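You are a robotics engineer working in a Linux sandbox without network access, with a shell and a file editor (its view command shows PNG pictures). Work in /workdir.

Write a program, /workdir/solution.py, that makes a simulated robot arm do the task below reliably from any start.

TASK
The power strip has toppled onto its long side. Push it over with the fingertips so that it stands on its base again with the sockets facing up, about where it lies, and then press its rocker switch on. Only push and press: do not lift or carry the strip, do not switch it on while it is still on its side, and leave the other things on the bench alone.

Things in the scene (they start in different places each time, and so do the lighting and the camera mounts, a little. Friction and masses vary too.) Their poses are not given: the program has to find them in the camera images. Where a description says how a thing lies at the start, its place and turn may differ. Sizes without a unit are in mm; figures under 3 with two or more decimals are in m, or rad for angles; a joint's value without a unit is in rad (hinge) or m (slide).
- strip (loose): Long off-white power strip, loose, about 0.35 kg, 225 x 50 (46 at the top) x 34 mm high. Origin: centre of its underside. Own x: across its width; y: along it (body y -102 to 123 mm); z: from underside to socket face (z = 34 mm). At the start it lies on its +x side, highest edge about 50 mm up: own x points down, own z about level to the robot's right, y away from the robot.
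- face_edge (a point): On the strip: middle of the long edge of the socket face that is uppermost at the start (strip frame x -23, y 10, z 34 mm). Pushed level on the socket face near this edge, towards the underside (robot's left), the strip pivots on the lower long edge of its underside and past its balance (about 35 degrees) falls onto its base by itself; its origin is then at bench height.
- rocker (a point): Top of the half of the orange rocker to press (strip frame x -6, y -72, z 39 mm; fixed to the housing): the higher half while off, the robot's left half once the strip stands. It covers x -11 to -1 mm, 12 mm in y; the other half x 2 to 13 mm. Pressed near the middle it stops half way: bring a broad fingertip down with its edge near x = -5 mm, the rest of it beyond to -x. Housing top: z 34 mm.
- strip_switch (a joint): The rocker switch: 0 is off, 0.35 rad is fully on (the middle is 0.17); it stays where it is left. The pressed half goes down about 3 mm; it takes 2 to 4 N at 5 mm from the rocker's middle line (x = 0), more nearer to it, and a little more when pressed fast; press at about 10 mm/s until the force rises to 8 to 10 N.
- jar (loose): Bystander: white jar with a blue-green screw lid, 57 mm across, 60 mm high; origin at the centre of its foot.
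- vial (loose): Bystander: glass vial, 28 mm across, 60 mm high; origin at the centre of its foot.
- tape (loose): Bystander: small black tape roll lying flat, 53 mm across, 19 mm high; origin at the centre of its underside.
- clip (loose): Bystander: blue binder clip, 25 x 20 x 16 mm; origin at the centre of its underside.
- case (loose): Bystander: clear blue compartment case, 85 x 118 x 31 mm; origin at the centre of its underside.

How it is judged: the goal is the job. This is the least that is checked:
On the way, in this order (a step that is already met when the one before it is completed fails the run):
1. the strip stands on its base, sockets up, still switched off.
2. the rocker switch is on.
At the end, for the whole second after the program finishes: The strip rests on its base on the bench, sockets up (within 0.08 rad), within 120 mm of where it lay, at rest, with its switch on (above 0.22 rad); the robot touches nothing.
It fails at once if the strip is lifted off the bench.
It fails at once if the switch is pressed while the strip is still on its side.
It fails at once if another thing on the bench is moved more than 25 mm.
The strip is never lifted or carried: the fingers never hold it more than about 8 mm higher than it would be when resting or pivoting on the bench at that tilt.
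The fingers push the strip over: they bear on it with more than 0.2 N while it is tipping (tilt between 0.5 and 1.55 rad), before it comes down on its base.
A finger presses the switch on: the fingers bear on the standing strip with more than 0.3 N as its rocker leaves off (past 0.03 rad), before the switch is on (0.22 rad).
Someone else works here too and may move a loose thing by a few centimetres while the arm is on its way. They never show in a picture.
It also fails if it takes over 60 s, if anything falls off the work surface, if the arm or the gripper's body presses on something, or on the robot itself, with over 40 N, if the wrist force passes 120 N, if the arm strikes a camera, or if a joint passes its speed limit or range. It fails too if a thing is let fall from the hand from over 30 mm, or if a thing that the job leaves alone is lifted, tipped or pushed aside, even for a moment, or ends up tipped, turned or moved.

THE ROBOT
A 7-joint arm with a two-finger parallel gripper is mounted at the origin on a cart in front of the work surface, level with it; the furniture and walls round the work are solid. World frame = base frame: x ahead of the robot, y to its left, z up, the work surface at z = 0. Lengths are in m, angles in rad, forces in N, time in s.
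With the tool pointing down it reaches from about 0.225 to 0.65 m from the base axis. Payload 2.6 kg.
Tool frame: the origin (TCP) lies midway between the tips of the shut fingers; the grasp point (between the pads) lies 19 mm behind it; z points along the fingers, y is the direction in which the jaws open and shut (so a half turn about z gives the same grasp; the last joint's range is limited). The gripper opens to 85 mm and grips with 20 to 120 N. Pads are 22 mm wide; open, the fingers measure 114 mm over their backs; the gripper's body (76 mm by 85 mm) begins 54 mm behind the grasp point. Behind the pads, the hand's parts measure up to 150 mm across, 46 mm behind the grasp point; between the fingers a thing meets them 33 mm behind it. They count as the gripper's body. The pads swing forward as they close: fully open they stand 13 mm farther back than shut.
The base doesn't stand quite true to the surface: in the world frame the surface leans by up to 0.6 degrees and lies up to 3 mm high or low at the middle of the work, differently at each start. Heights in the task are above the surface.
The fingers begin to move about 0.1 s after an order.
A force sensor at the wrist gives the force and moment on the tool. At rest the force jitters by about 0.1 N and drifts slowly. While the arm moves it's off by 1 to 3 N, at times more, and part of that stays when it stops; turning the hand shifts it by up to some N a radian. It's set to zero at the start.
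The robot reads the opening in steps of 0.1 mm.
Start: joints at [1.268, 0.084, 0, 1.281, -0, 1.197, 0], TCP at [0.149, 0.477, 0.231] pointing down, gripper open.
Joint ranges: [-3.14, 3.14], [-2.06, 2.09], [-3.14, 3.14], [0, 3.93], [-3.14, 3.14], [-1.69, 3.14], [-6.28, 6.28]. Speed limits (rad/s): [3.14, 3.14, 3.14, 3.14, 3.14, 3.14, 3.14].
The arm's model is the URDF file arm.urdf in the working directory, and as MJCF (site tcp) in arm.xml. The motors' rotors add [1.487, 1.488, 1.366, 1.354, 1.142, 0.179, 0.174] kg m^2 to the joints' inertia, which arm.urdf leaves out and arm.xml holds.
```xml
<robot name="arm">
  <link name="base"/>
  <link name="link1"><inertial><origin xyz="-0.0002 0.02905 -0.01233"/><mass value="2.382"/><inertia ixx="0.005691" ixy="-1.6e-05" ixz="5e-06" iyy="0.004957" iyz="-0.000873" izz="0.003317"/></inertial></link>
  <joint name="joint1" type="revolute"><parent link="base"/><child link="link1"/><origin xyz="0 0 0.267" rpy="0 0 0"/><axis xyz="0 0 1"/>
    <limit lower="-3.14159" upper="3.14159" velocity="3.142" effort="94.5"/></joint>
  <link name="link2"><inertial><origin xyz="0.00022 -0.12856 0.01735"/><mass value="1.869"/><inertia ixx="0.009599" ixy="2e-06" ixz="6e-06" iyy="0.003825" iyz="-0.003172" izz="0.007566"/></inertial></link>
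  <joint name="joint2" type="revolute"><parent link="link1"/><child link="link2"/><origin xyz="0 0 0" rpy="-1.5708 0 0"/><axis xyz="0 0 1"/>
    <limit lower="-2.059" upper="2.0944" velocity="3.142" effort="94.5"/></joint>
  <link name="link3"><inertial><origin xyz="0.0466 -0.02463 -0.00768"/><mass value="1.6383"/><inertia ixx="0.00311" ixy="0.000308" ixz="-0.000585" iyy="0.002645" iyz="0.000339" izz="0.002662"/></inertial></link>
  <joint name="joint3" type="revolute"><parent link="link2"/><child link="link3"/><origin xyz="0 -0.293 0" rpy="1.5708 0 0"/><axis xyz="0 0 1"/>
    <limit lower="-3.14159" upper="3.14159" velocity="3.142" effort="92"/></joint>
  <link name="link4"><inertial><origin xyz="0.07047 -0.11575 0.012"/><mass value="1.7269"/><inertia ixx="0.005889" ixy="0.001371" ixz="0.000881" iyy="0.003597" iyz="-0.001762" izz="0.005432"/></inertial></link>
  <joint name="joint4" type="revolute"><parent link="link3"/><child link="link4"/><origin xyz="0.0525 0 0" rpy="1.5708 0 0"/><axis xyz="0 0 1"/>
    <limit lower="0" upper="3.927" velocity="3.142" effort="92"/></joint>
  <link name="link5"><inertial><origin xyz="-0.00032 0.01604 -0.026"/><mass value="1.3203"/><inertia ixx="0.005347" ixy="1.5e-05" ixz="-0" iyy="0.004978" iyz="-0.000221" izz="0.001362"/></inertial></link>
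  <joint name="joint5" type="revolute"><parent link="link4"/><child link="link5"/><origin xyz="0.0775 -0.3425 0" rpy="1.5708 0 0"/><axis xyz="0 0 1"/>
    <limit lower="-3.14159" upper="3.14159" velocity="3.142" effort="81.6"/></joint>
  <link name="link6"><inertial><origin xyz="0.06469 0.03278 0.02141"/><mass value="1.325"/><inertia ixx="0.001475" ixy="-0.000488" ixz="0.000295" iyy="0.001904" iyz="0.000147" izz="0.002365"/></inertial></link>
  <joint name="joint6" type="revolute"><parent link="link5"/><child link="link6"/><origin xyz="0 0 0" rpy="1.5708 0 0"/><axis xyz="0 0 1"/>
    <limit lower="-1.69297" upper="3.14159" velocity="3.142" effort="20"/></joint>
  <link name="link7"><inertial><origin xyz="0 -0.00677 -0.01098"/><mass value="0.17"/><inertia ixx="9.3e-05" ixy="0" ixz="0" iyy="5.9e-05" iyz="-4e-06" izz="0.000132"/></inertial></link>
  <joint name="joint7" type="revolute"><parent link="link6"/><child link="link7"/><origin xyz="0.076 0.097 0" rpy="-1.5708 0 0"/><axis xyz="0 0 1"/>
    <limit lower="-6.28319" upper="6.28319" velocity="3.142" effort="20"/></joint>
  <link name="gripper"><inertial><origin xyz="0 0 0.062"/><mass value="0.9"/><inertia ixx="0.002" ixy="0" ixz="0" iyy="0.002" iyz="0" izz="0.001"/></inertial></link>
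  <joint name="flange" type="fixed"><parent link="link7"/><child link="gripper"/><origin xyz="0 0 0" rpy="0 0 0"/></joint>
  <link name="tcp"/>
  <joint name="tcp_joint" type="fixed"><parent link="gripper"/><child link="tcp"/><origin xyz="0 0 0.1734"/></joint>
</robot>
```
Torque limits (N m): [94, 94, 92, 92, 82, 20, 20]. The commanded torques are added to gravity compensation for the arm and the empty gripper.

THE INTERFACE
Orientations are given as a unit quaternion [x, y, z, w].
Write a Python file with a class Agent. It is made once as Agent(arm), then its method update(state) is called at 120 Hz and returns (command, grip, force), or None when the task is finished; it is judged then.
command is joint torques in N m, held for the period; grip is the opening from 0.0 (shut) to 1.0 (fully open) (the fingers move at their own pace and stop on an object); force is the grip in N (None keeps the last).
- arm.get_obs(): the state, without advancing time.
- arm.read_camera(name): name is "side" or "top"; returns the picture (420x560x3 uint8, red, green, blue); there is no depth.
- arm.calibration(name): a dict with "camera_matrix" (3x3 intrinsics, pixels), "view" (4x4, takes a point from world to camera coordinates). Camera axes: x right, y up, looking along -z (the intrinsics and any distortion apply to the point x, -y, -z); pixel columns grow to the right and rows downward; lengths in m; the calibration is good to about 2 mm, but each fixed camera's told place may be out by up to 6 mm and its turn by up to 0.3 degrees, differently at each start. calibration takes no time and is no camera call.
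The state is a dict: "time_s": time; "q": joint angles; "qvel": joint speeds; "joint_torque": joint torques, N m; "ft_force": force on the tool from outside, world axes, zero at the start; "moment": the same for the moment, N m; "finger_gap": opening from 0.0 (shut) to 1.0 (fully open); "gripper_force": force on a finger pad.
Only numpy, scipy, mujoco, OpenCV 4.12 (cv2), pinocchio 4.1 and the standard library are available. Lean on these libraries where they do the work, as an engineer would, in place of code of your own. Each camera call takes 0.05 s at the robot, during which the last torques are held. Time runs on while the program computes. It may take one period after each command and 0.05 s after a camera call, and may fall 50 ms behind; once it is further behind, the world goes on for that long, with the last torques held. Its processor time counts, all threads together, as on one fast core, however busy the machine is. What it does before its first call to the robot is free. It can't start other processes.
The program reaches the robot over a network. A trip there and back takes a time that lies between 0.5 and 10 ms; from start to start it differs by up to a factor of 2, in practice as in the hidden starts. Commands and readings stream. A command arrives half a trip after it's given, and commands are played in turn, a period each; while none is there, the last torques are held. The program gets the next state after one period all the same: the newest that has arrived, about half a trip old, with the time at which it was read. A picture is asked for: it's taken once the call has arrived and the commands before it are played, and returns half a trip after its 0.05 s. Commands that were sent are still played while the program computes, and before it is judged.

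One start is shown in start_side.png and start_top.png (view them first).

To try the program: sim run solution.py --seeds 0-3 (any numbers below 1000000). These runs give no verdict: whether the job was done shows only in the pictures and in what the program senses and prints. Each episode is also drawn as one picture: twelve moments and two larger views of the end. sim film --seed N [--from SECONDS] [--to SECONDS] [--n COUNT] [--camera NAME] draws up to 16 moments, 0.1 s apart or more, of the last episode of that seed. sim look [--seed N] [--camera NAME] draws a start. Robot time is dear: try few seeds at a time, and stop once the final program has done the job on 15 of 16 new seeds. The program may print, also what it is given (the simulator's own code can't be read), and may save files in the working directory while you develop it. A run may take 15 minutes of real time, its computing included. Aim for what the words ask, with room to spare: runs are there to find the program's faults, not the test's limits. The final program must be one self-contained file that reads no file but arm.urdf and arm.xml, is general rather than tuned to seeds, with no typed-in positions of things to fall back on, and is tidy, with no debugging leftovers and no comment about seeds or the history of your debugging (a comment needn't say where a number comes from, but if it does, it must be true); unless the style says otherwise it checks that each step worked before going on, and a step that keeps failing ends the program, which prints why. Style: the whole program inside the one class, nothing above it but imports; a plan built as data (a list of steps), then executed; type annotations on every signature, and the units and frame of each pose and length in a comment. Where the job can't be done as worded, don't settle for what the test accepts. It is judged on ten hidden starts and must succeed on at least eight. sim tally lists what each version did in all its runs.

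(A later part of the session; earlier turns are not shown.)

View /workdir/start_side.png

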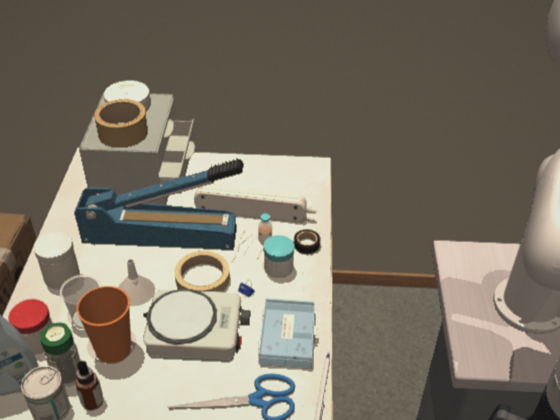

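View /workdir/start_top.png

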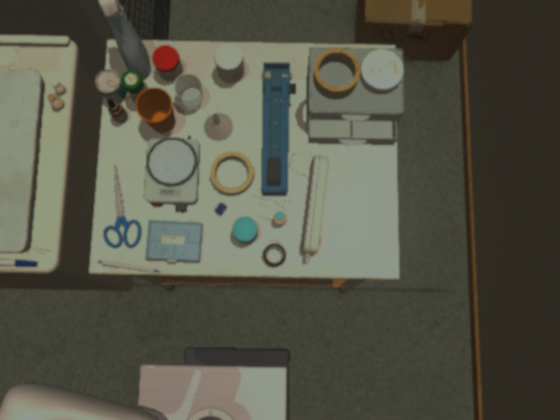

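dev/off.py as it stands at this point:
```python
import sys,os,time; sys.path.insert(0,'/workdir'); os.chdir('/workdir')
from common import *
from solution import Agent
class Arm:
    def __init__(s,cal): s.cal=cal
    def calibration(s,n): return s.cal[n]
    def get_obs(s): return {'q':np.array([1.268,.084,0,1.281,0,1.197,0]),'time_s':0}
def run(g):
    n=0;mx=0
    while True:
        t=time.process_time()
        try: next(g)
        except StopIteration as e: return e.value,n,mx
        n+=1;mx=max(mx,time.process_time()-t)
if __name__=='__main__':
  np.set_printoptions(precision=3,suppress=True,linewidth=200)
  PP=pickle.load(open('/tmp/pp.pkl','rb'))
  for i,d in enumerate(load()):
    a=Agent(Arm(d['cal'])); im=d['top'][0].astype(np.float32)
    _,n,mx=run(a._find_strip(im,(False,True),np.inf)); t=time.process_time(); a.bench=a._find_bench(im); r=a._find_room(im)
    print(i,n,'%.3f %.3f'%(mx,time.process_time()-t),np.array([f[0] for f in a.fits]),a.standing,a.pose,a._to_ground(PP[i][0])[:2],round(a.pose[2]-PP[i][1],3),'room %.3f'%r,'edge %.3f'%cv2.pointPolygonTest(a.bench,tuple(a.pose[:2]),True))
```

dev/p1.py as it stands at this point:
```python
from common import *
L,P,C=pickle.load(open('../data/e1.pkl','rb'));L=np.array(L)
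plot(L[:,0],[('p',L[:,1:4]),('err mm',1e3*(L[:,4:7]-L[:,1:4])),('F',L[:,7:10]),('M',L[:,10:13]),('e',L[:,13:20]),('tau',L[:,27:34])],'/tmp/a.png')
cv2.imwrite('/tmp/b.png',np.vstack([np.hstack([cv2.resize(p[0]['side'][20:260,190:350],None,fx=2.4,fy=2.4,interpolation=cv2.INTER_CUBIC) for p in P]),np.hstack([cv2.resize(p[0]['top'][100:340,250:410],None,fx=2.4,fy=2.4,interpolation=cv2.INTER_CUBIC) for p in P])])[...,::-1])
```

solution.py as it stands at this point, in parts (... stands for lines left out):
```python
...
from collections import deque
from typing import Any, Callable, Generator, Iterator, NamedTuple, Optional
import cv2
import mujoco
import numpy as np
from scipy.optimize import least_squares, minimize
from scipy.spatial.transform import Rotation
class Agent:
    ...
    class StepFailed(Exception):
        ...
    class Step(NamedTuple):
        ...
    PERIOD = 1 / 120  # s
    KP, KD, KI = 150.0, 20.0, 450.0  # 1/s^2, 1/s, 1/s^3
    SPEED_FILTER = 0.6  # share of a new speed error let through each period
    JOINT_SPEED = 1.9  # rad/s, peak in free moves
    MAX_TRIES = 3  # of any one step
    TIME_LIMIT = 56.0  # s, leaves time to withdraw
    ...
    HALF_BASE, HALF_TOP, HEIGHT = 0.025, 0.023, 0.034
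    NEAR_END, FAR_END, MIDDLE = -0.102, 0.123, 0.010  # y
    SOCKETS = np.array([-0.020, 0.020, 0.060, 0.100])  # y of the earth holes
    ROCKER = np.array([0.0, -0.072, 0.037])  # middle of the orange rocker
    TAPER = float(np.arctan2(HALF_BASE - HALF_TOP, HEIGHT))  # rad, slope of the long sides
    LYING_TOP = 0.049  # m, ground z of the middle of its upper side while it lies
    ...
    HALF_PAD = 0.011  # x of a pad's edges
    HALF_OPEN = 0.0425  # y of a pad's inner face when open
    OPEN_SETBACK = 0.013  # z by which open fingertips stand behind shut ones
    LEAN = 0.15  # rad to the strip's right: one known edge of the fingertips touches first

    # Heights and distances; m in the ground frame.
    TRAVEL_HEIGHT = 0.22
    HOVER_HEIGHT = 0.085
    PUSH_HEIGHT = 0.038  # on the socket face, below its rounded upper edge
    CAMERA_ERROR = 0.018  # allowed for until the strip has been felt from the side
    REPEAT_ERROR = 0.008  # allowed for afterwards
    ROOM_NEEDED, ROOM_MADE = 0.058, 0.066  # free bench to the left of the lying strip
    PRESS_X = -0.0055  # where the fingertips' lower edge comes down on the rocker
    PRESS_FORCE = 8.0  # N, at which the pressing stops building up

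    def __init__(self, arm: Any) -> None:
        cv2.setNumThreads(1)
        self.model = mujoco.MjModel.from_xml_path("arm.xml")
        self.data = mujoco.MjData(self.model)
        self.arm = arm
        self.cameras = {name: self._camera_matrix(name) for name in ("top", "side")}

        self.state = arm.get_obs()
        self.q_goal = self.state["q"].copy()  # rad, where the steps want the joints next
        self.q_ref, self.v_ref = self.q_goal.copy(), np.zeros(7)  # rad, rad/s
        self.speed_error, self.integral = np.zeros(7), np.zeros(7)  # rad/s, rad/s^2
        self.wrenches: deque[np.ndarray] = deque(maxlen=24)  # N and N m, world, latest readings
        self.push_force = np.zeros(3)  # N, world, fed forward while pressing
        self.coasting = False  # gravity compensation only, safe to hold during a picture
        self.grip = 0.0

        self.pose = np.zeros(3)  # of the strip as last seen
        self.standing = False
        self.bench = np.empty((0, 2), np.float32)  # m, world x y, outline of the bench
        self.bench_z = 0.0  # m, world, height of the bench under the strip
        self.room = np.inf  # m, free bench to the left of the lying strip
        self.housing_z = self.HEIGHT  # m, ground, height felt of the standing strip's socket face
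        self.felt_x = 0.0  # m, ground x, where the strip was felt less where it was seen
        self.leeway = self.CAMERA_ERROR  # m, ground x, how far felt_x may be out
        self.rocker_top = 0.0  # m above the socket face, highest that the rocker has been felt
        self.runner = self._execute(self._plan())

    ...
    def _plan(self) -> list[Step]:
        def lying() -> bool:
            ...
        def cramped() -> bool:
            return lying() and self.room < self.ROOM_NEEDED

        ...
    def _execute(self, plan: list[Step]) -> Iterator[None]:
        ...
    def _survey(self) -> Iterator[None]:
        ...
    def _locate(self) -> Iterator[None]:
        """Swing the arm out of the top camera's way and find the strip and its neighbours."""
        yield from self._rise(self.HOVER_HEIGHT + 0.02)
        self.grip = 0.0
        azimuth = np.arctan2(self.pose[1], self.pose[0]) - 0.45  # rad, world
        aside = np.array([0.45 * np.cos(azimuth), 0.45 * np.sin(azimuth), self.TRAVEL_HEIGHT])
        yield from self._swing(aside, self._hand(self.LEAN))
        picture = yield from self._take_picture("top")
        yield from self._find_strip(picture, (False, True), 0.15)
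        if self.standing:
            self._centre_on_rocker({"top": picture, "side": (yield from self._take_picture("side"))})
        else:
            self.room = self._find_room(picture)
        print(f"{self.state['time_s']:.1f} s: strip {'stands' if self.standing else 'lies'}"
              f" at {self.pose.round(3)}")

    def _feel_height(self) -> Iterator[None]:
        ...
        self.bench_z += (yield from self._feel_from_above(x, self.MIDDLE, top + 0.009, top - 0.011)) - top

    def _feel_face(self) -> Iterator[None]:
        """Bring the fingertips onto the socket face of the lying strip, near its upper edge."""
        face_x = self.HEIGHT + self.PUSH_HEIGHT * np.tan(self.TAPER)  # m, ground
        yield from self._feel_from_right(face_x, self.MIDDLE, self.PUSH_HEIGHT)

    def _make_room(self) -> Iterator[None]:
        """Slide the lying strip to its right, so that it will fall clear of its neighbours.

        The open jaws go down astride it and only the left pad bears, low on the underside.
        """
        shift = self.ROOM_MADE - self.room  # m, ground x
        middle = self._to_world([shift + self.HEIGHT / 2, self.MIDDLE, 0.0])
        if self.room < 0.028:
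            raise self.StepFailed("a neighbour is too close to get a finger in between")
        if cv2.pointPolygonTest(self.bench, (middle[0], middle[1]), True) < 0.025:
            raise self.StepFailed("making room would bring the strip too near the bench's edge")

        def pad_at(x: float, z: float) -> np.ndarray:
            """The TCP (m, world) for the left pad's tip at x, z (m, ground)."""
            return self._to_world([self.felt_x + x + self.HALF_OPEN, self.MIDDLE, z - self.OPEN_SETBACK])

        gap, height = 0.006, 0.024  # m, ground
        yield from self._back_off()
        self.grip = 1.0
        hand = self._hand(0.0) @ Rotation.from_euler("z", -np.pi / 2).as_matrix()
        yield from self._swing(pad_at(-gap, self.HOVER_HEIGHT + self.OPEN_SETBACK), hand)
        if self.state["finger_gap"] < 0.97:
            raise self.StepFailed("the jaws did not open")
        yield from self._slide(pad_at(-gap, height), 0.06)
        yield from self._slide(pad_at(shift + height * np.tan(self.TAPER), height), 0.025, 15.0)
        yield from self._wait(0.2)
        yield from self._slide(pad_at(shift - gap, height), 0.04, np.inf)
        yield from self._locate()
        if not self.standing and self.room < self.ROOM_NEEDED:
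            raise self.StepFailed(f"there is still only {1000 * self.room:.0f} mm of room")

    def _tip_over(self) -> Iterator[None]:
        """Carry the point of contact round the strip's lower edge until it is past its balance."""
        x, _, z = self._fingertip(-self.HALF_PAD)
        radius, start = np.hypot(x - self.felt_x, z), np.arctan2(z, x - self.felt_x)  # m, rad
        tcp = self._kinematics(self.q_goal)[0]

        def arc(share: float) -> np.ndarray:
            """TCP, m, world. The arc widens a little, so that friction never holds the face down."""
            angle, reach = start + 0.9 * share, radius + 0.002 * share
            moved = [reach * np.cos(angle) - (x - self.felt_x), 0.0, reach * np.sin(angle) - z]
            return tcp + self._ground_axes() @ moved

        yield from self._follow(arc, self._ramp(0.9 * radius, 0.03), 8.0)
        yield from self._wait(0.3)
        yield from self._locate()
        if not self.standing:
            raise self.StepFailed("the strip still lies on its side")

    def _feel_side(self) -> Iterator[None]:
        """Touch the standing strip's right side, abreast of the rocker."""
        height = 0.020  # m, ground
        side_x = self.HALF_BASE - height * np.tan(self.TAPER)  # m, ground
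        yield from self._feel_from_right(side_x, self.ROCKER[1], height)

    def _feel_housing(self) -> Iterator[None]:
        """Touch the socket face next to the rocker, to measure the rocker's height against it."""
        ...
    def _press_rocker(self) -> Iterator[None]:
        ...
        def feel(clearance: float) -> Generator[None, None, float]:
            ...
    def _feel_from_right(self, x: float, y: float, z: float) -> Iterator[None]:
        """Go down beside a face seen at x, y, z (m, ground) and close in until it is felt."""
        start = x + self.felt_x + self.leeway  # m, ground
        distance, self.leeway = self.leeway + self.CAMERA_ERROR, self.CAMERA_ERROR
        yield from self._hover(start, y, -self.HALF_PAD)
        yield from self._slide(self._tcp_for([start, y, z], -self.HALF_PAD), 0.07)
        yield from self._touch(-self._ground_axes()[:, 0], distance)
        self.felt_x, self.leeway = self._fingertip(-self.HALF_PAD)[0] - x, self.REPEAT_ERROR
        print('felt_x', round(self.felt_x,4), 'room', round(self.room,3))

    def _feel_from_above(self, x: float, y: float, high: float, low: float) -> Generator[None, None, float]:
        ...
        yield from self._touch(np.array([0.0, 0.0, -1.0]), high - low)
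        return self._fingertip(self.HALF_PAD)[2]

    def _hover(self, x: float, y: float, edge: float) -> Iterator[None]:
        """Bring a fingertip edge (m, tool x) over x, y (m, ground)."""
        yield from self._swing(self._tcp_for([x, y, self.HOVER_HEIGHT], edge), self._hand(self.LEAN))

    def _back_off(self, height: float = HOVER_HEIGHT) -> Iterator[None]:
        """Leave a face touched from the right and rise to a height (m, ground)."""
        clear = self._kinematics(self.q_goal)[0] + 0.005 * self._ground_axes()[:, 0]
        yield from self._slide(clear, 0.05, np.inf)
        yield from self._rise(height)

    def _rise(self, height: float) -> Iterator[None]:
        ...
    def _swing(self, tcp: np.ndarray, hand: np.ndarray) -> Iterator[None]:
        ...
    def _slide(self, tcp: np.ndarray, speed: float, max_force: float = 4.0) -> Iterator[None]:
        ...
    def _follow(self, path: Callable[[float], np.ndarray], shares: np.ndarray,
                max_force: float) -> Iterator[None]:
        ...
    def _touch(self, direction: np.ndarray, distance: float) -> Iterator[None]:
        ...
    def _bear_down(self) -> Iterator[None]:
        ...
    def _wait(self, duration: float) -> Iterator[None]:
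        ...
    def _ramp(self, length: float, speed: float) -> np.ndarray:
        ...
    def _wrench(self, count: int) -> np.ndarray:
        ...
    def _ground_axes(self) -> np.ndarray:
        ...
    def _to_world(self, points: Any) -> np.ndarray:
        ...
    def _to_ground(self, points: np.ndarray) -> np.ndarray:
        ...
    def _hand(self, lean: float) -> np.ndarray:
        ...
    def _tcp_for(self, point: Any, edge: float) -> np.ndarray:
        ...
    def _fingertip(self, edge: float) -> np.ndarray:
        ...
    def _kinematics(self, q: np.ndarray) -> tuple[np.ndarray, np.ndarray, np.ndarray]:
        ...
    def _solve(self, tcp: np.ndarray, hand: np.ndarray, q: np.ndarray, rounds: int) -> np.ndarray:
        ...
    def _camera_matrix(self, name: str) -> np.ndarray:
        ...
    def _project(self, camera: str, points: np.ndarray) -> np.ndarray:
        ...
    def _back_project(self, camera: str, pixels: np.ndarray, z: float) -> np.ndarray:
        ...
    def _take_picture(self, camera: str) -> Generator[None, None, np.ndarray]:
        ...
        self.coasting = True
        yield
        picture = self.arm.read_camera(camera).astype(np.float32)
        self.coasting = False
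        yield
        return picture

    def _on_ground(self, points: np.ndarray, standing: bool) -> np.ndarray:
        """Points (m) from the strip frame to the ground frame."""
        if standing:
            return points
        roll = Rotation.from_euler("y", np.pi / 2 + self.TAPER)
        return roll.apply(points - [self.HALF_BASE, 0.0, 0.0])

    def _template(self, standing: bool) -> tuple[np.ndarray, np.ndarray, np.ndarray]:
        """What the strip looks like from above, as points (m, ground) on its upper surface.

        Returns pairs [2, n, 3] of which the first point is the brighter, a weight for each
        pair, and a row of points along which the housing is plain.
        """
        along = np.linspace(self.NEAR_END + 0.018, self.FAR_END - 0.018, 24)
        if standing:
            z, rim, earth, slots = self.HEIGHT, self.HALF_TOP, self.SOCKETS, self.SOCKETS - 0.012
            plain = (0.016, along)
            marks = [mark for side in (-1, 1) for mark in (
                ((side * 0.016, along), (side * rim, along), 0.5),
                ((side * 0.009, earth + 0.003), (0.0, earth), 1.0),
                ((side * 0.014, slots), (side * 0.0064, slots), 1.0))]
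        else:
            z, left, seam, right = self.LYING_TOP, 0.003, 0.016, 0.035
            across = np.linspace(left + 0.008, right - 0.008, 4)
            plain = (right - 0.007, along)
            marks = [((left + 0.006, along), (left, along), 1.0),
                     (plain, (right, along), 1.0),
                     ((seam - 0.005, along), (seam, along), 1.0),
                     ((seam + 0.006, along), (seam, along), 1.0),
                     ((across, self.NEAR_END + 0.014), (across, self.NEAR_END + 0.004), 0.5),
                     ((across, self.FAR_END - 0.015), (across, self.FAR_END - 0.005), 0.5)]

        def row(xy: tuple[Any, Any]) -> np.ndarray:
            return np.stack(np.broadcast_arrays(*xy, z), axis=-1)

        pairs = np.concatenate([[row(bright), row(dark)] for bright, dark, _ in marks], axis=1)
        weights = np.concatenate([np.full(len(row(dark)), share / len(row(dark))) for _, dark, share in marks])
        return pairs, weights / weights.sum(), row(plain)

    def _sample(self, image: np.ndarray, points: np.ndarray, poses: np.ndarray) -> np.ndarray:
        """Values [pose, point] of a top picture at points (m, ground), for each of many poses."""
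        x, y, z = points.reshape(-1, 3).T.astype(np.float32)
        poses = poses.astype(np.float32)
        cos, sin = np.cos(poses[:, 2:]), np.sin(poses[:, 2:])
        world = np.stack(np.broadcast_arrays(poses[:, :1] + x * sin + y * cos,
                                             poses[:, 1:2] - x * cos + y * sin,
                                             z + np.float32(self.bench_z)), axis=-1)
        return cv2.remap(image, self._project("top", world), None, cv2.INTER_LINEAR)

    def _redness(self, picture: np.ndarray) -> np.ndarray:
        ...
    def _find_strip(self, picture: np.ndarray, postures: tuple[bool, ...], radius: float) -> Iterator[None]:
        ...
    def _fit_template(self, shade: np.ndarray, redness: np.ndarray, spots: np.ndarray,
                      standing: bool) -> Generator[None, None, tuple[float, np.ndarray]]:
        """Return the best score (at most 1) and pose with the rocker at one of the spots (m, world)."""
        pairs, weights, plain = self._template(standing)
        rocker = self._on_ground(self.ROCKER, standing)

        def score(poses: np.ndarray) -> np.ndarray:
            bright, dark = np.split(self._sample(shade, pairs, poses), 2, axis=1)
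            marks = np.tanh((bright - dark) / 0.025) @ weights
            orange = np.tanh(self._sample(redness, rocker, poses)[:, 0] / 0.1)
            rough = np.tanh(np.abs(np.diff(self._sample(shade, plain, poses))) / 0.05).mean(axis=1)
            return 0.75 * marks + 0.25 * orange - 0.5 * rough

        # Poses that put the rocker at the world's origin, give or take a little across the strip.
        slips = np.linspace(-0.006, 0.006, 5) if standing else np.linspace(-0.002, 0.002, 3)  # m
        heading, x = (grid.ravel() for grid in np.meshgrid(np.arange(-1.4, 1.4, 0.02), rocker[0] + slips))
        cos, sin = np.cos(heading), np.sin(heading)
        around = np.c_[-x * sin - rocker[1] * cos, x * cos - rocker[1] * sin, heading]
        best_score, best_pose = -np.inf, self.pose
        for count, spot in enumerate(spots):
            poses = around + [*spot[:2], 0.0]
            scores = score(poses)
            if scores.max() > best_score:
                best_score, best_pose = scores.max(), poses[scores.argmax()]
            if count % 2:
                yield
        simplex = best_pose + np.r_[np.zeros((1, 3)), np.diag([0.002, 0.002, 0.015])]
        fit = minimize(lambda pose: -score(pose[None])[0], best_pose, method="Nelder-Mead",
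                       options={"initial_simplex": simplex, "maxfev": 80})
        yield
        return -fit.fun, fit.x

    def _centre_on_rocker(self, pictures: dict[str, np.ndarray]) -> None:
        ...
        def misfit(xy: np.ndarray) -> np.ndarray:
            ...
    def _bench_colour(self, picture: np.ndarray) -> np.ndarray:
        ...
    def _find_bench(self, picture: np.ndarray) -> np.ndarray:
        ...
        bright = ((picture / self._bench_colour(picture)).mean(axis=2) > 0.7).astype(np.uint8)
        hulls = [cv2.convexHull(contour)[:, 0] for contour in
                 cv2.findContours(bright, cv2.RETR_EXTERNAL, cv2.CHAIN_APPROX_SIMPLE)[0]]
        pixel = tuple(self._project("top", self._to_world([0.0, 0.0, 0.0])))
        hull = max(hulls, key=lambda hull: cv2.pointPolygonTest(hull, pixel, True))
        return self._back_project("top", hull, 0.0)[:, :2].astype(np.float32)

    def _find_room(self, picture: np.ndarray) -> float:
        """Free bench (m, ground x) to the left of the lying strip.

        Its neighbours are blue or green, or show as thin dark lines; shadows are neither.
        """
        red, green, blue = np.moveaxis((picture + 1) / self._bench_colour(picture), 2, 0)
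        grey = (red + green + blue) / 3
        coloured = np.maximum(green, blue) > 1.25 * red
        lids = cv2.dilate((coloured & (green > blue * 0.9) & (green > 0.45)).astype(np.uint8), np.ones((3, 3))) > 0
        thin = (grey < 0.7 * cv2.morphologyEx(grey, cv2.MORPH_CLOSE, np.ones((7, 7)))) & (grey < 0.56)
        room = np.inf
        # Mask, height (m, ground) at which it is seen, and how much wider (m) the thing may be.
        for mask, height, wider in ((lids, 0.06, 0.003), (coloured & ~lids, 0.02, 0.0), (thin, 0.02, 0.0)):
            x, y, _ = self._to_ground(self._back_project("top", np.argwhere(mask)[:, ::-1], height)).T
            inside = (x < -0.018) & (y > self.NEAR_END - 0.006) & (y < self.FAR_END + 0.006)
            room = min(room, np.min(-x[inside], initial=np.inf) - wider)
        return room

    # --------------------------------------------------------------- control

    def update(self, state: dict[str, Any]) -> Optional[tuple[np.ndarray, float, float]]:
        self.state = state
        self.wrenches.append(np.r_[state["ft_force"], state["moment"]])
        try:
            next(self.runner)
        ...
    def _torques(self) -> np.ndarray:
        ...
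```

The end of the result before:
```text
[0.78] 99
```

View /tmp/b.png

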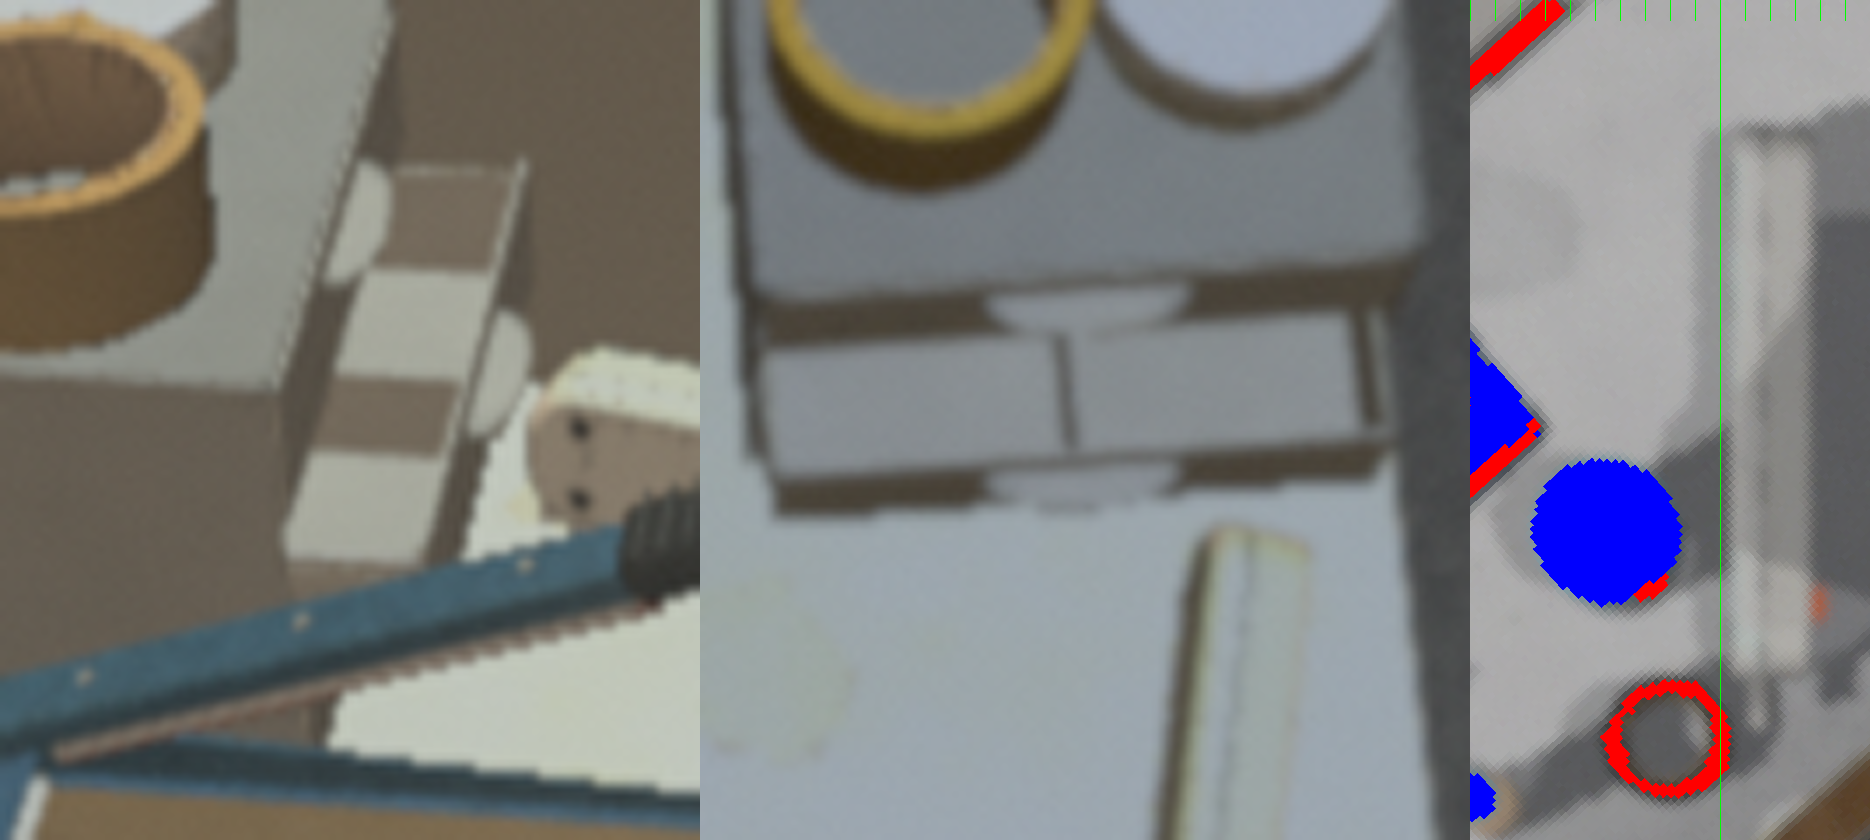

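```bash
cd /workdir; python - <<'E'
s=open('solution.py').read()
def rep(a,b):
    global s
    assert s.count(a)==1,a
    s=s.replace(a,b)
def between(a,b,new):
    global s
    i=s.index(a); j=s.index(b,i); s=s[:i]+new+s[j:]
rep("    ROOM_NEEDED, ROOM_MADE = 0.058, 0.066  # free bench to the left of the lying strip\n",
"""    LANDING_X = -0.055  # where the strip's left side ends up when it is tipped over
    ROOM_NEEDED, ROOM_MADE = 0.006, 0.012  # free bench all round the place where it will land
""")
rep("    SOCKETS =","    CABLE_END = -0.130  # y of the tip of the cable stub\n    SOCKETS =")
rep('''        self.room = np.inf  # m, free bench to the left of the lying strip
''','''        self.things = np.empty((0, 2))  # m, ground x y, points on the strip's neighbours
        self.shift = np.zeros(2)  # m, ground x y, slide that the strip needs before it is tipped
        self.has_slid = False
''')
rep("return lying() and self.room < self.ROOM_NEEDED","return lying() and bool(self.shift.any())")
rep('''            self.room = self._find_room(picture)
''','''            self.things = self._find_things(picture)
            self.shift = self._choose_shift(self._find_drawers(picture))
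''')
rep(", 'room', round(self.room,3))",", 'shift', self.shift.round(3), 'room', self._room(self.things, np.zeros((1,2)), 0.0).round(3))")
between("    def _make_room","    def _tip_over",'''    def _make_room(self) -> Iterator[None]:
        """Slide the lying strip to its right, so that it will fall clear of its neighbours.

        The open jaws go down astride it and only the left pad bears, low on the underside.
        """
        (dx, dy), y = self.shift, self._choose_pad_place()  # m, ground
        gap, height = 0.006, 0.026  # m, ground
        underside = height * np.tan(self.TAPER)  # m, ground x

        def pad_at(x: float, y: float, z: float) -> np.ndarray:
            """The TCP (m, world) that puts the left pad's tip at x, y, z (m, ground)."""
            return self._to_world([self.felt_x + x + self.HALF_OPEN, y, z - self.OPEN_SETBACK])

        yield from self._back_off(self.HOVER_HEIGHT)
        self.grip = 1.0
        hand = self._hand(0.0) @ Rotation.from_euler("z", -np.pi / 2).as_matrix()
        yield from self._swing(pad_at(-gap, y, self.HOVER_HEIGHT + self.OPEN_SETBACK), hand)
        if self.state["finger_gap"] < 0.97:
            raise self.StepFailed("the jaws did not open")
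        yield from self._slide(pad_at(-gap, y, height), 0.06)
        self.has_slid = True
        yield from self._slide(pad_at(underside + dx, y + dy * (1 + gap / dx), height), 0.03, 15.0)
        yield from self._wait(0.2)
        yield from self._slide(pad_at(dx - gap, y + dy * (1 + gap / dx), height), 0.04, np.inf)
        yield from self._locate()
        if not self.standing and self.shift.any():
            raise self.StepFailed("there is still too little room for the strip to land")

''')
between("    def _tip_over","    def _feel_side",'''    def _tip_over(self) -> Iterator[None]:
        """Carry the point of contact round the strip's lower edge.

        Past its balance the strip falls by itself; the fingertips follow most of the way down
        all the same, so that it cannot stay leaning.
        """
        x, _, z = self._fingertip(-self.HALF_PAD) - [self.felt_x, 0.0, 0.0]  # m, ground
        radius, start, turn = np.hypot(x, z), np.arctan2(z, x), 1.4  # m, rad, rad
        tcp = self._kinematics(self.q_goal)[0]

        def arc(share: float) -> np.ndarray:
            """TCP, m, world. The arc widens a little, so that friction never holds the face down."""
            angle, reach = start + turn * share, radius + 0.003 * share
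            return tcp + self._ground_axes() @ [reach * np.cos(angle) - x, 0.0, reach * np.sin(angle) - z]

        yield from self._follow(arc, self._ramp(turn * radius, 0.035), 12.0)
        yield from self._locate()
        if not self.standing:
            raise self.StepFailed("the strip still lies on its side")

''')
rep("def _back_off(self, height: float = HOVER_HEIGHT)","def _back_off(self, height: float)")
between("    def _template(","    def _sample(",'''    def _template(self, standing: bool) -> tuple[np.ndarray, np.ndarray, np.ndarray, np.ndarray]:
        """What the strip looks like from above, as points (m, ground).

        Returns its dark marks [3, n, 3], each with the two bright points that flank it; a weight
        for each mark; points where the housing is plain; and points on the orange rocker.
        """
        along = np.linspace(self.NEAR_END + 0.018, self.FAR_END - 0.018, 24)
        if standing:
            z, earth, slots = self.HEIGHT, self.SOCKETS, self.SOCKETS - 0.012
            plain = (0.016, along)
            orange = self.ROCKER + [[-0.008, 0.0, 0.0], [0.008, 0.0, 0.0]]
            marks = [((0.0, earth), (-0.009, earth + 0.003), (0.009, earth + 0.003), 2.0)]
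            marks += [((x, slots), (2.2 * x, slots), (x, slots - 0.009), 1.0) for x in (-0.0064, 0.0064)]
        else:
            z, left, seam, right = self.LYING_TOP, 0.003, 0.016, 0.035
            across = np.linspace(left + 0.008, right - 0.008, 4)
            plain = (right - 0.007, along)
            roll = Rotation.from_euler("y", np.pi / 2 + self.TAPER)
            orange = roll.apply(self.ROCKER[None] - [self.HALF_BASE, 0.0, 0.0])
            near, far = (across, self.NEAR_END + 0.014), (across, self.FAR_END - 0.015)
            marks = [((seam, along), (seam - 0.005, along), (seam + 0.006, along), 2.0),
                     ((left, along), (left + 0.006, along), plain, 1.0),
                     ((right, along), plain, plain, 1.0),
                     ((across, self.NEAR_END + 0.004), near, near, 0.5),
                     ((across, self.FAR_END - 0.005), far, far, 0.5)]

        def row(xy: tuple[Any, Any]) -> np.ndarray:
            return np.stack(np.broadcast_arrays(*xy, z), axis=-1)

        rows = [np.array([row(xy) for xy in mark[:3]]) for mark in marks]
        weights = np.concatenate([np.full(r.shape[1], mark[3] / r.shape[1]) for r, mark in zip(rows, marks)])
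        return np.concatenate(rows, axis=1), weights / weights.sum(), row(plain), orange

''')
between("    def _on_ground(","    def _template(","")
between("        pairs, weights, plain = self._template","        # Poses that put",'''        marks, weights, plain, orange = self._template(standing)
        rocker = orange.mean(axis=0)
        contrast = 0.05 if standing else 0.025  # of a mark, in log brightness

        def score(poses: np.ndarray) -> np.ndarray:
            dark, *flanks = np.split(self._sample(shade, marks, poses), 3, axis=1)
            marked = np.tanh((np.minimum(*flanks) - dark) / contrast) @ weights
            red = np.tanh(self._sample(redness, orange, poses).min(axis=1) / 0.1)
            rough = np.tanh(np.abs(np.diff(self._sample(shade, plain, poses))) / 0.05).mean(axis=1)
            return 0.75 * marked + 0.25 * red - 0.5 * rough

''')
between("    def _find_room(","    # --------------------------------------------------------------- control",'''    def _near_strip(self, mask: np.ndarray, z: float) -> np.ndarray:
        """Points (m, ground x y) near the strip for a top-picture mask seen at height z (m, ground)."""
        points = self._to_ground(self._back_project("top", np.argwhere(mask)[:, ::-1], z))[:, :2]
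        return points[(np.abs(points[:, 0]) < 0.13) & (np.abs(points[:, 1]) < 0.18)]

    def _find_things(self, picture: np.ndarray) -> np.ndarray:
        """Points (m, ground x y) on the strip's neighbours.

        Unlike shadows they are all blue or blue-green, but for the tape, which is a black ring.
        """
        red, green, blue = np.moveaxis((picture + 1) / self._bench_colour(picture), 2, 0)
        coloured = np.maximum(green, blue) > 1.3 * red
        lids = coloured & (green > 0.9 * blue) & (green > 0.45)  # of the jar and the vial
        lids = cv2.dilate(lids.astype(np.uint8), np.ones((3, 3))) > 0  # the vial is wider than its lid
        points = [self._near_strip(lids, 0.06), self._near_strip(coloured & ~lids, 0.02)]

        tape_radius, tape_height = 0.0265, 0.015  # m
        ends = self._project("top", self._to_world([[0.0, 0.0, tape_height], [tape_radius, 0.0, tape_height]]))
        radius = np.linalg.norm(ends[1] - ends[0])  # pixels
        offsets = np.arange(-15, 16)
        ring = -np.exp(-((np.hypot(*np.meshgrid(offsets, offsets)) - 0.87 * radius) / 2.0) ** 2)
        match = cv2.matchTemplate(np.log(green), ring.astype(np.float32), cv2.TM_CCOEFF_NORMED)
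        print("tape", round(float(match.max()),2), (match>0.55).sum())
        peaks = (match > 0.55) & (match == cv2.dilate(match, np.ones((9, 9))))
        angles = np.linspace(0.0, 2 * np.pi, 40)
        for centre in self._near_strip(np.pad(peaks, offsets[-1]), tape_height):
            points.append(centre + tape_radius * np.c_[np.cos(angles), np.sin(angles)])
        return np.concatenate(points)

    def _find_drawers(self, picture: np.ndarray) -> np.ndarray:
        """Points (m, ground x y) on drawer fronts beyond the strip's far end.

        A front shows as a dark bar across the picture, broken by its pale, jutting pull tab.
        """
        grey = (picture / self._bench_colour(picture)).mean(axis=2).astype(np.float32)
        bars = ((grey < 0.75 * cv2.morphologyEx(grey, cv2.MORPH_CLOSE, np.ones((13, 1)))) & (grey < 0.62))
        bars = cv2.morphologyEx(bars.astype(np.uint8), cv2.MORPH_OPEN, np.ones((1, 15)))
        bars = cv2.morphologyEx(bars, cv2.MORPH_CLOSE, np.ones((1, 45)))
        points = self._near_strip(cv2.dilate(bars, np.ones((5, 1))), 0.045)
        return points[(points[:, 1] > self.FAR_END) | ((points[:, 1] > 0.08) & (points[:, 0] < -0.02))]

    # ---------------------------------------------------------- making room

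    def _room(self, points: np.ndarray, shifts: np.ndarray, right: float) -> np.ndarray:
        """For each shift (m, ground x y) of the strip, the least distance (m) from any of the points
        (m, ground x y) to the bench it covers between its landing place and ground x = right (m)."""
        offsets = points[None] - shifts[:, None]

        def to_box(low: list[float], high: list[float], corner: float) -> np.ndarray:
            """Distances (m) to a box (m, ground x y) whose corners have a radius (m)."""
            nearest = np.clip(offsets, np.add(low, corner), np.subtract(high, corner))
            return np.linalg.norm(offsets - nearest, axis=2) - corner

        body = to_box([self.LANDING_X, self.NEAR_END], [right, self.FAR_END], 0.012)
        cable = to_box([self.LANDING_X + 0.02, self.CABLE_END], [right - 0.012, self.NEAR_END], 0.003)
        return np.minimum(body, cable).min(axis=1, initial=np.inf)

    def _choose_shift(self, drawers: np.ndarray) -> np.ndarray:
        """The shortest slide (m, ground x y) after which the strip can land clear; zero if it can now.

        Loose things must be cleared. Drawers (m, ground x y) cannot be upset by a graze, so they
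        get one slide at most, and only if there is bench enough for it.
        """
        slants = (0.0, -0.3, 0.3, -0.55)  # lengthwise per sideways, within the pad's friction
        shifts = np.array([[dx, dx * slant] for dx in np.arange(0.008, 0.075, 0.003) for slant in slants])
        middles = self._to_world(np.c_[shifts + [self.HEIGHT / 2, self.MIDDLE], np.zeros(len(shifts))])
        shifts = shifts[[cv2.pointPolygonTest(self.bench, (x, y), True) > 0.04 for x, y, _ in middles]]
        choices = [self.things] if self.has_slid else [np.r_[self.things, drawers], self.things]
        for points in choices:
            points = np.unique(points.round(3) // 0.003, axis=0) * 0.003 + 0.0015  # thinned out
            if self._room(points, np.zeros((1, 2)), 0.0)[0] >= self.ROOM_NEEDED:
                return np.zeros(2)
            clear = shifts[self._room(points, shifts, self.HEIGHT) >= self.ROOM_MADE]
            if len(clear):
                return clear[np.abs(clear).sum(axis=1).argmin()]
        raise self.StepFailed("there is no free bench for the strip to land on")

    def _choose_pad_place(self) -> float:
        """Where (m, ground y) the left pad fits in beside the strip, as near its middle as may be."""
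        offsets = np.linspace(-0.05, 0.05, 21)  # m
        places = self.MIDDLE - self.HEIGHT / 2 * self.shift[1] / self.shift[0] + offsets
        x, y = self.things[self.things[:, 0] < 0.0].T
        gaps = np.array([np.min(-x[np.abs(y - place) < 2 * self.HALF_PAD], initial=0.042) for place in places])
        merit = np.where(gaps > 0.024, gaps - 0.5 * np.abs(offsets), -np.inf)
        if not np.isfinite(merit.max()):
            raise self.StepFailed("a neighbour is too close to get a finger in between")
        return places[merit.argmax()]

''')
open('solution.py','w').write(s)
E
cd dev; cat > off2.py <<'E'
from off import *
import io,contextlib
np.set_printoptions(precision=3,suppress=True,linewidth=200)
S=[(str(i),d['cal'],d['top'][0]) for i,d in enumerate(load())]
for f in sorted(glob.glob('/workdir/data/r_*.pkl')):
    L,P,C=pickle.load(open(f,'rb')); S+=[(f[-9:-4]+'@%.0f'%p[1],C,p[2]) for p in P if p[0]=='top' and 5<p[1]<L[-1,0]-.5]
T=[]
for n,cal,im in S:
    a=Agent(Arm(cal)); im=im.astype(np.float32); o=io.StringIO()
    with contextlib.redirect_stdout(o):
      try:
        run(a._find_strip(im,(False,True),np.inf)); r=''
        if not a.standing:
            a.bench=a._find_bench(im); t=time.process_time(); a.things=a._find_things(im); t1=time.process_time(); dr=a._find_drawers(im); z=np.zeros((1,2))
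            r='room %.3f drawer %.3f '%(a._room(a.things,z,0.)[0],a._room(dr,z,0.)[0]); a.shift=a._choose_shift(dr); r+=str(a.shift)+' t %.3f %.3f'%(t1-t,time.process_time()-t1)
            if a.shift.any(): r+=' pad %.3f'%a._choose_pad_place()
            X,Y=np.meshgrid(np.arange(-.11,.07,.001),np.arange(.18,-.17,-.001))
            v=cv2.remap(im,a._project('top',a._to_world(np.stack([X,Y,0*X+.04],-1))).astype(np.float32),None,cv2.INTER_LINEAR).astype(np.uint8)[:350,:180].copy()
            for pts,c in((a.things,(255,0,0)),(dr,(255,255,0))):
                for x,y in pts: cv2.circle(v,(int((x+.11)*1e3),int((.18-y)*1e3)),0,c)
            dx,dy=a.shift*1e3; cv2.rectangle(v,(int(55+dx),int(57-dy)),(int(110+dx),int(282-dy)),(0,255,0)); cv2.putText(v,n,(0,345),0,.5,(255,255,255)); T.append(v)
      except Agent.StepFailed as e: r+=' FAIL '+str(e)
    print(n,o.getvalue().replace('\n',' '),a.standing,a.pose,r)
T=T[-33:]; T+=[0*T[0]]*(-len(T)%11)
cv2.imwrite('/tmp/a.png',np.vstack([np.hstack(T[i:i+11]) for i in range(0,len(T),11)])[...,::-1])
E
sed -i 's/T=T\[-33:\]; //' off2.py; python off2.py
```

View /tmp/a.png

```text
0 [0.84, 0.58] 108 tape 0.87 20  False [ 0.488 -0.313 -0.357] room 0.063 drawer 0.017 [0. 0.] t 0.011 0.009
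1 [0.95, 0.52] 91 tape 0.92 22  False [ 0.5   -0.323 -0.577] room inf drawer 0.017 [0. 0.] t 0.009 0.008
2 [0.87, 0.49] 145 tape 0.85 23  False [ 0.482 -0.321 -0.523] room inf drawer 0.036 [0. 0.] t 0.009 0.008
3 [0.88, 0.52] 102 tape 0.9 32  False [ 0.507 -0.225 -0.205] room 0.018 drawer 0.007 [0. 0.] t 0.009 0.009
4 [0.92, 0.49] 147 tape 0.9 19  False [ 0.491 -0.186 -0.136] room -0.012 drawer 0.029 [0.029 0.   ] t 0.009 0.016 pad 0.010
5 [0.87, 0.49] 143 tape 0.93 23  False [ 0.511 -0.311 -0.206] room inf drawer -0.001 [ 0.023 -0.013] t 0.009 0.010 pad 0.019
6 [0.83, 0.56] 163 tape 0.92 23  False [ 0.493 -0.335 -0.114] room inf drawer 0.028 [0. 0.] t 0.008 0.008
7 [0.92, 0.55] 155 tape 0.93 24  False [ 0.51  -0.221 -0.428] room 0.001 drawer 0.004 [ 0.014 -0.004] t 0.009 0.015 pad 0.015
8 [0.75, 0.52] 183 tape 0.95 23  False [ 0.482 -0.25   0.389] room -0.011 drawer 0.013 [0.026 0.   ] t 0.009 0.013 pad 0.010
9 [0.89, 0.47] 175 tape 0.9 25  False [ 0.518 -0.246 -0.13 ] room 0.015 drawer 0.002 [ 0.02  -0.011] t 0.009 0.013 pad 0.019
10 [0.82, 0.49] 97 tape 0.91 33  False [ 0.514 -0.324 -0.476] room inf drawer -0.001 [ 0.017 -0.009] t 0.009 0.009 pad 0.019
11 [0.76, 0.55] 128 tape 0.82 17  False [ 0.509 -0.308 -0.233] room inf drawer -0.005 [ 0.026 -0.014] t 0.010 0.010 pad 0.019
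12 [0.74, 0.46] 141 tape 0.92 29  False [ 0.506 -0.314  0.148] room inf drawer 0.018 [0. 0.] t 0.008 0.008
13 [0.91, 0.48] 101 tape 0.92 31  False [ 0.529 -0.204 -0.412] room -0.000 drawer -0.012 [ 0.029 -0.016] t 0.009 0.017 pad 0.019
14 [0.61, 0.47] 119 tape 0.95 31  False [ 0.493 -0.296  0.476] room -0.006 drawer 0.046 [0.02 0.  ] t 0.009 0.011 pad 0.010
15 [0.91, 0.49] 150 tape 0.91 21  False [ 0.465 -0.264 -0.904] room 0.004 drawer 0.062 [0.014 0.   ] t 0.009 0.009 pad 0.010
16 [0.88, 0.5] 165 tape 0.9 22  False [ 0.491 -0.254  0.012] room -0.012 drawer 0.025 [0.035 0.   ] t 0.009 0.016 pad 0.010
17 [0.81, 0.39] 152 tape 0.89 19  False [ 0.507 -0.322 -0.289] room 0.067 drawer -0.001 [ 0.02  -0.011] t 0.009 0.009 pad 0.019
18 [0.81, 0.58] 115 tape 0.88 30  False [ 0.489 -0.294 -0.072] room inf drawer 0.030 [0. 0.] t 0.009 0.008
19 [0.86, 0.56] 148 tape 0.91 38  False [ 0.529 -0.255 -0.817] room 0.007 drawer -0.005 [0.026 0.   ] t 0.009 0.013 pad 0.010
20 [0.77, 0.43] 99 tape 0.8 21  False [ 0.501 -0.27   0.059] room 0.045 drawer 0.020 [0. 0.] t 0.008 0.008
21 [0.9, 0.41] 135 tape 0.89 20  False [ 0.487 -0.288 -0.507] room 0.057 drawer 0.031 [0. 0.] t 0.009 0.009
22 [0.88, 0.48] 162 tape 0.9 22  False [ 0.498 -0.308 -0.128] room 0.048 drawer 0.016 [0. 0.] t 0.009 0.009
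23 [0.86, 0.42] 106 tape 0.82 18  False [ 0.458 -0.229 -0.71 ] room -0.012 drawer 0.063 [0.035 0.   ] t 0.009 0.012 pad 0.010
16613@9 [0.95, 0.51] 82 tape 0.92 22  False [ 0.5   -0.323 -0.583] room inf drawer 0.018 [0. 0.] t 0.009 0.008
16613@17 [0.34, 0.94] 80  True [ 0.515 -0.3   -0.57 ] 
2e4f0@8 [0.86, 0.49] 164 tape 0.93 23  False [ 0.511 -0.311 -0.205] room inf drawer -0.001 [ 0.023 -0.013] t 0.009 0.010 pad 0.019
2e4f0@16 [0.4, 0.68] 157  True [ 0.512 -0.319 -0.233] 
2e4f0@28 [0.4, 0.93] 152  True [ 0.517 -0.285 -0.261] 
3df0b@8 [0.59, 0.5] 117 tape 0.95 32  False [ 0.493 -0.296  0.48 ] room -0.006 drawer 0.046 [0.02 0.  ] t 0.009 0.011 pad 0.010
3df0b@20 [0.64, 0.49] 117 tape 0.95 33  False [ 0.503 -0.316  0.49 ] room 0.015 drawer 0.037 [0. 0.] t 0.008 0.009
3df0b@27 [0.42, 0.92] 121  True [ 0.489 -0.29   0.479] 
7dffc@10 [0.85, 0.51] 183 tape 0.91 23  False [ 0.51  -0.258  0.016] room -0.012 drawer 0.006 [ 0.032 -0.01 ] t 0.009 0.018 pad 0.015
7dffc@24 [0.84, 0.53] 184 tape 0.91 23  False [ 0.511 -0.289  0.034] room 0.015 drawer 0.005 [ 0.014 -0.008] t 0.009 0.013 pad 0.019
7dffc@33 [0.37, 0.95] 175  True [ 0.512 -0.262  0.025] 
d3a37@8 [0.89, 0.47] 98 tape 0.92 30  False [ 0.512 -0.231 -0.405] room 0.023 drawer 0.004 [ 0.011 -0.006] t 0.011 0.012 pad 0.019
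d3a37@16 [0.52, 0.93] 96  True [ 0.524 -0.205 -0.396] 
e8dd1@8 [0.61, 0.55] 98 tape 0.77 16  False [ 0.482 -0.214 -0.71 ] room -0.012 drawer 0.040 [0.056 0.   ] t 0.011 0.014 pad 0.010
e8dd1@14 [0.62, 0.55] 104 tape 0.77 16  False [ 0.482 -0.214 -0.709] room -0.012 drawer 0.040 [0.056 0.   ] t 0.011 0.013 pad 0.010
e8dd1@19 [0.62, 0.51] 99 tape 0.77 16  False [ 0.482 -0.214 -0.708] room -0.012 drawer 0.039 [0.056 0.   ] t 0.008 0.013 pad 0.010
```

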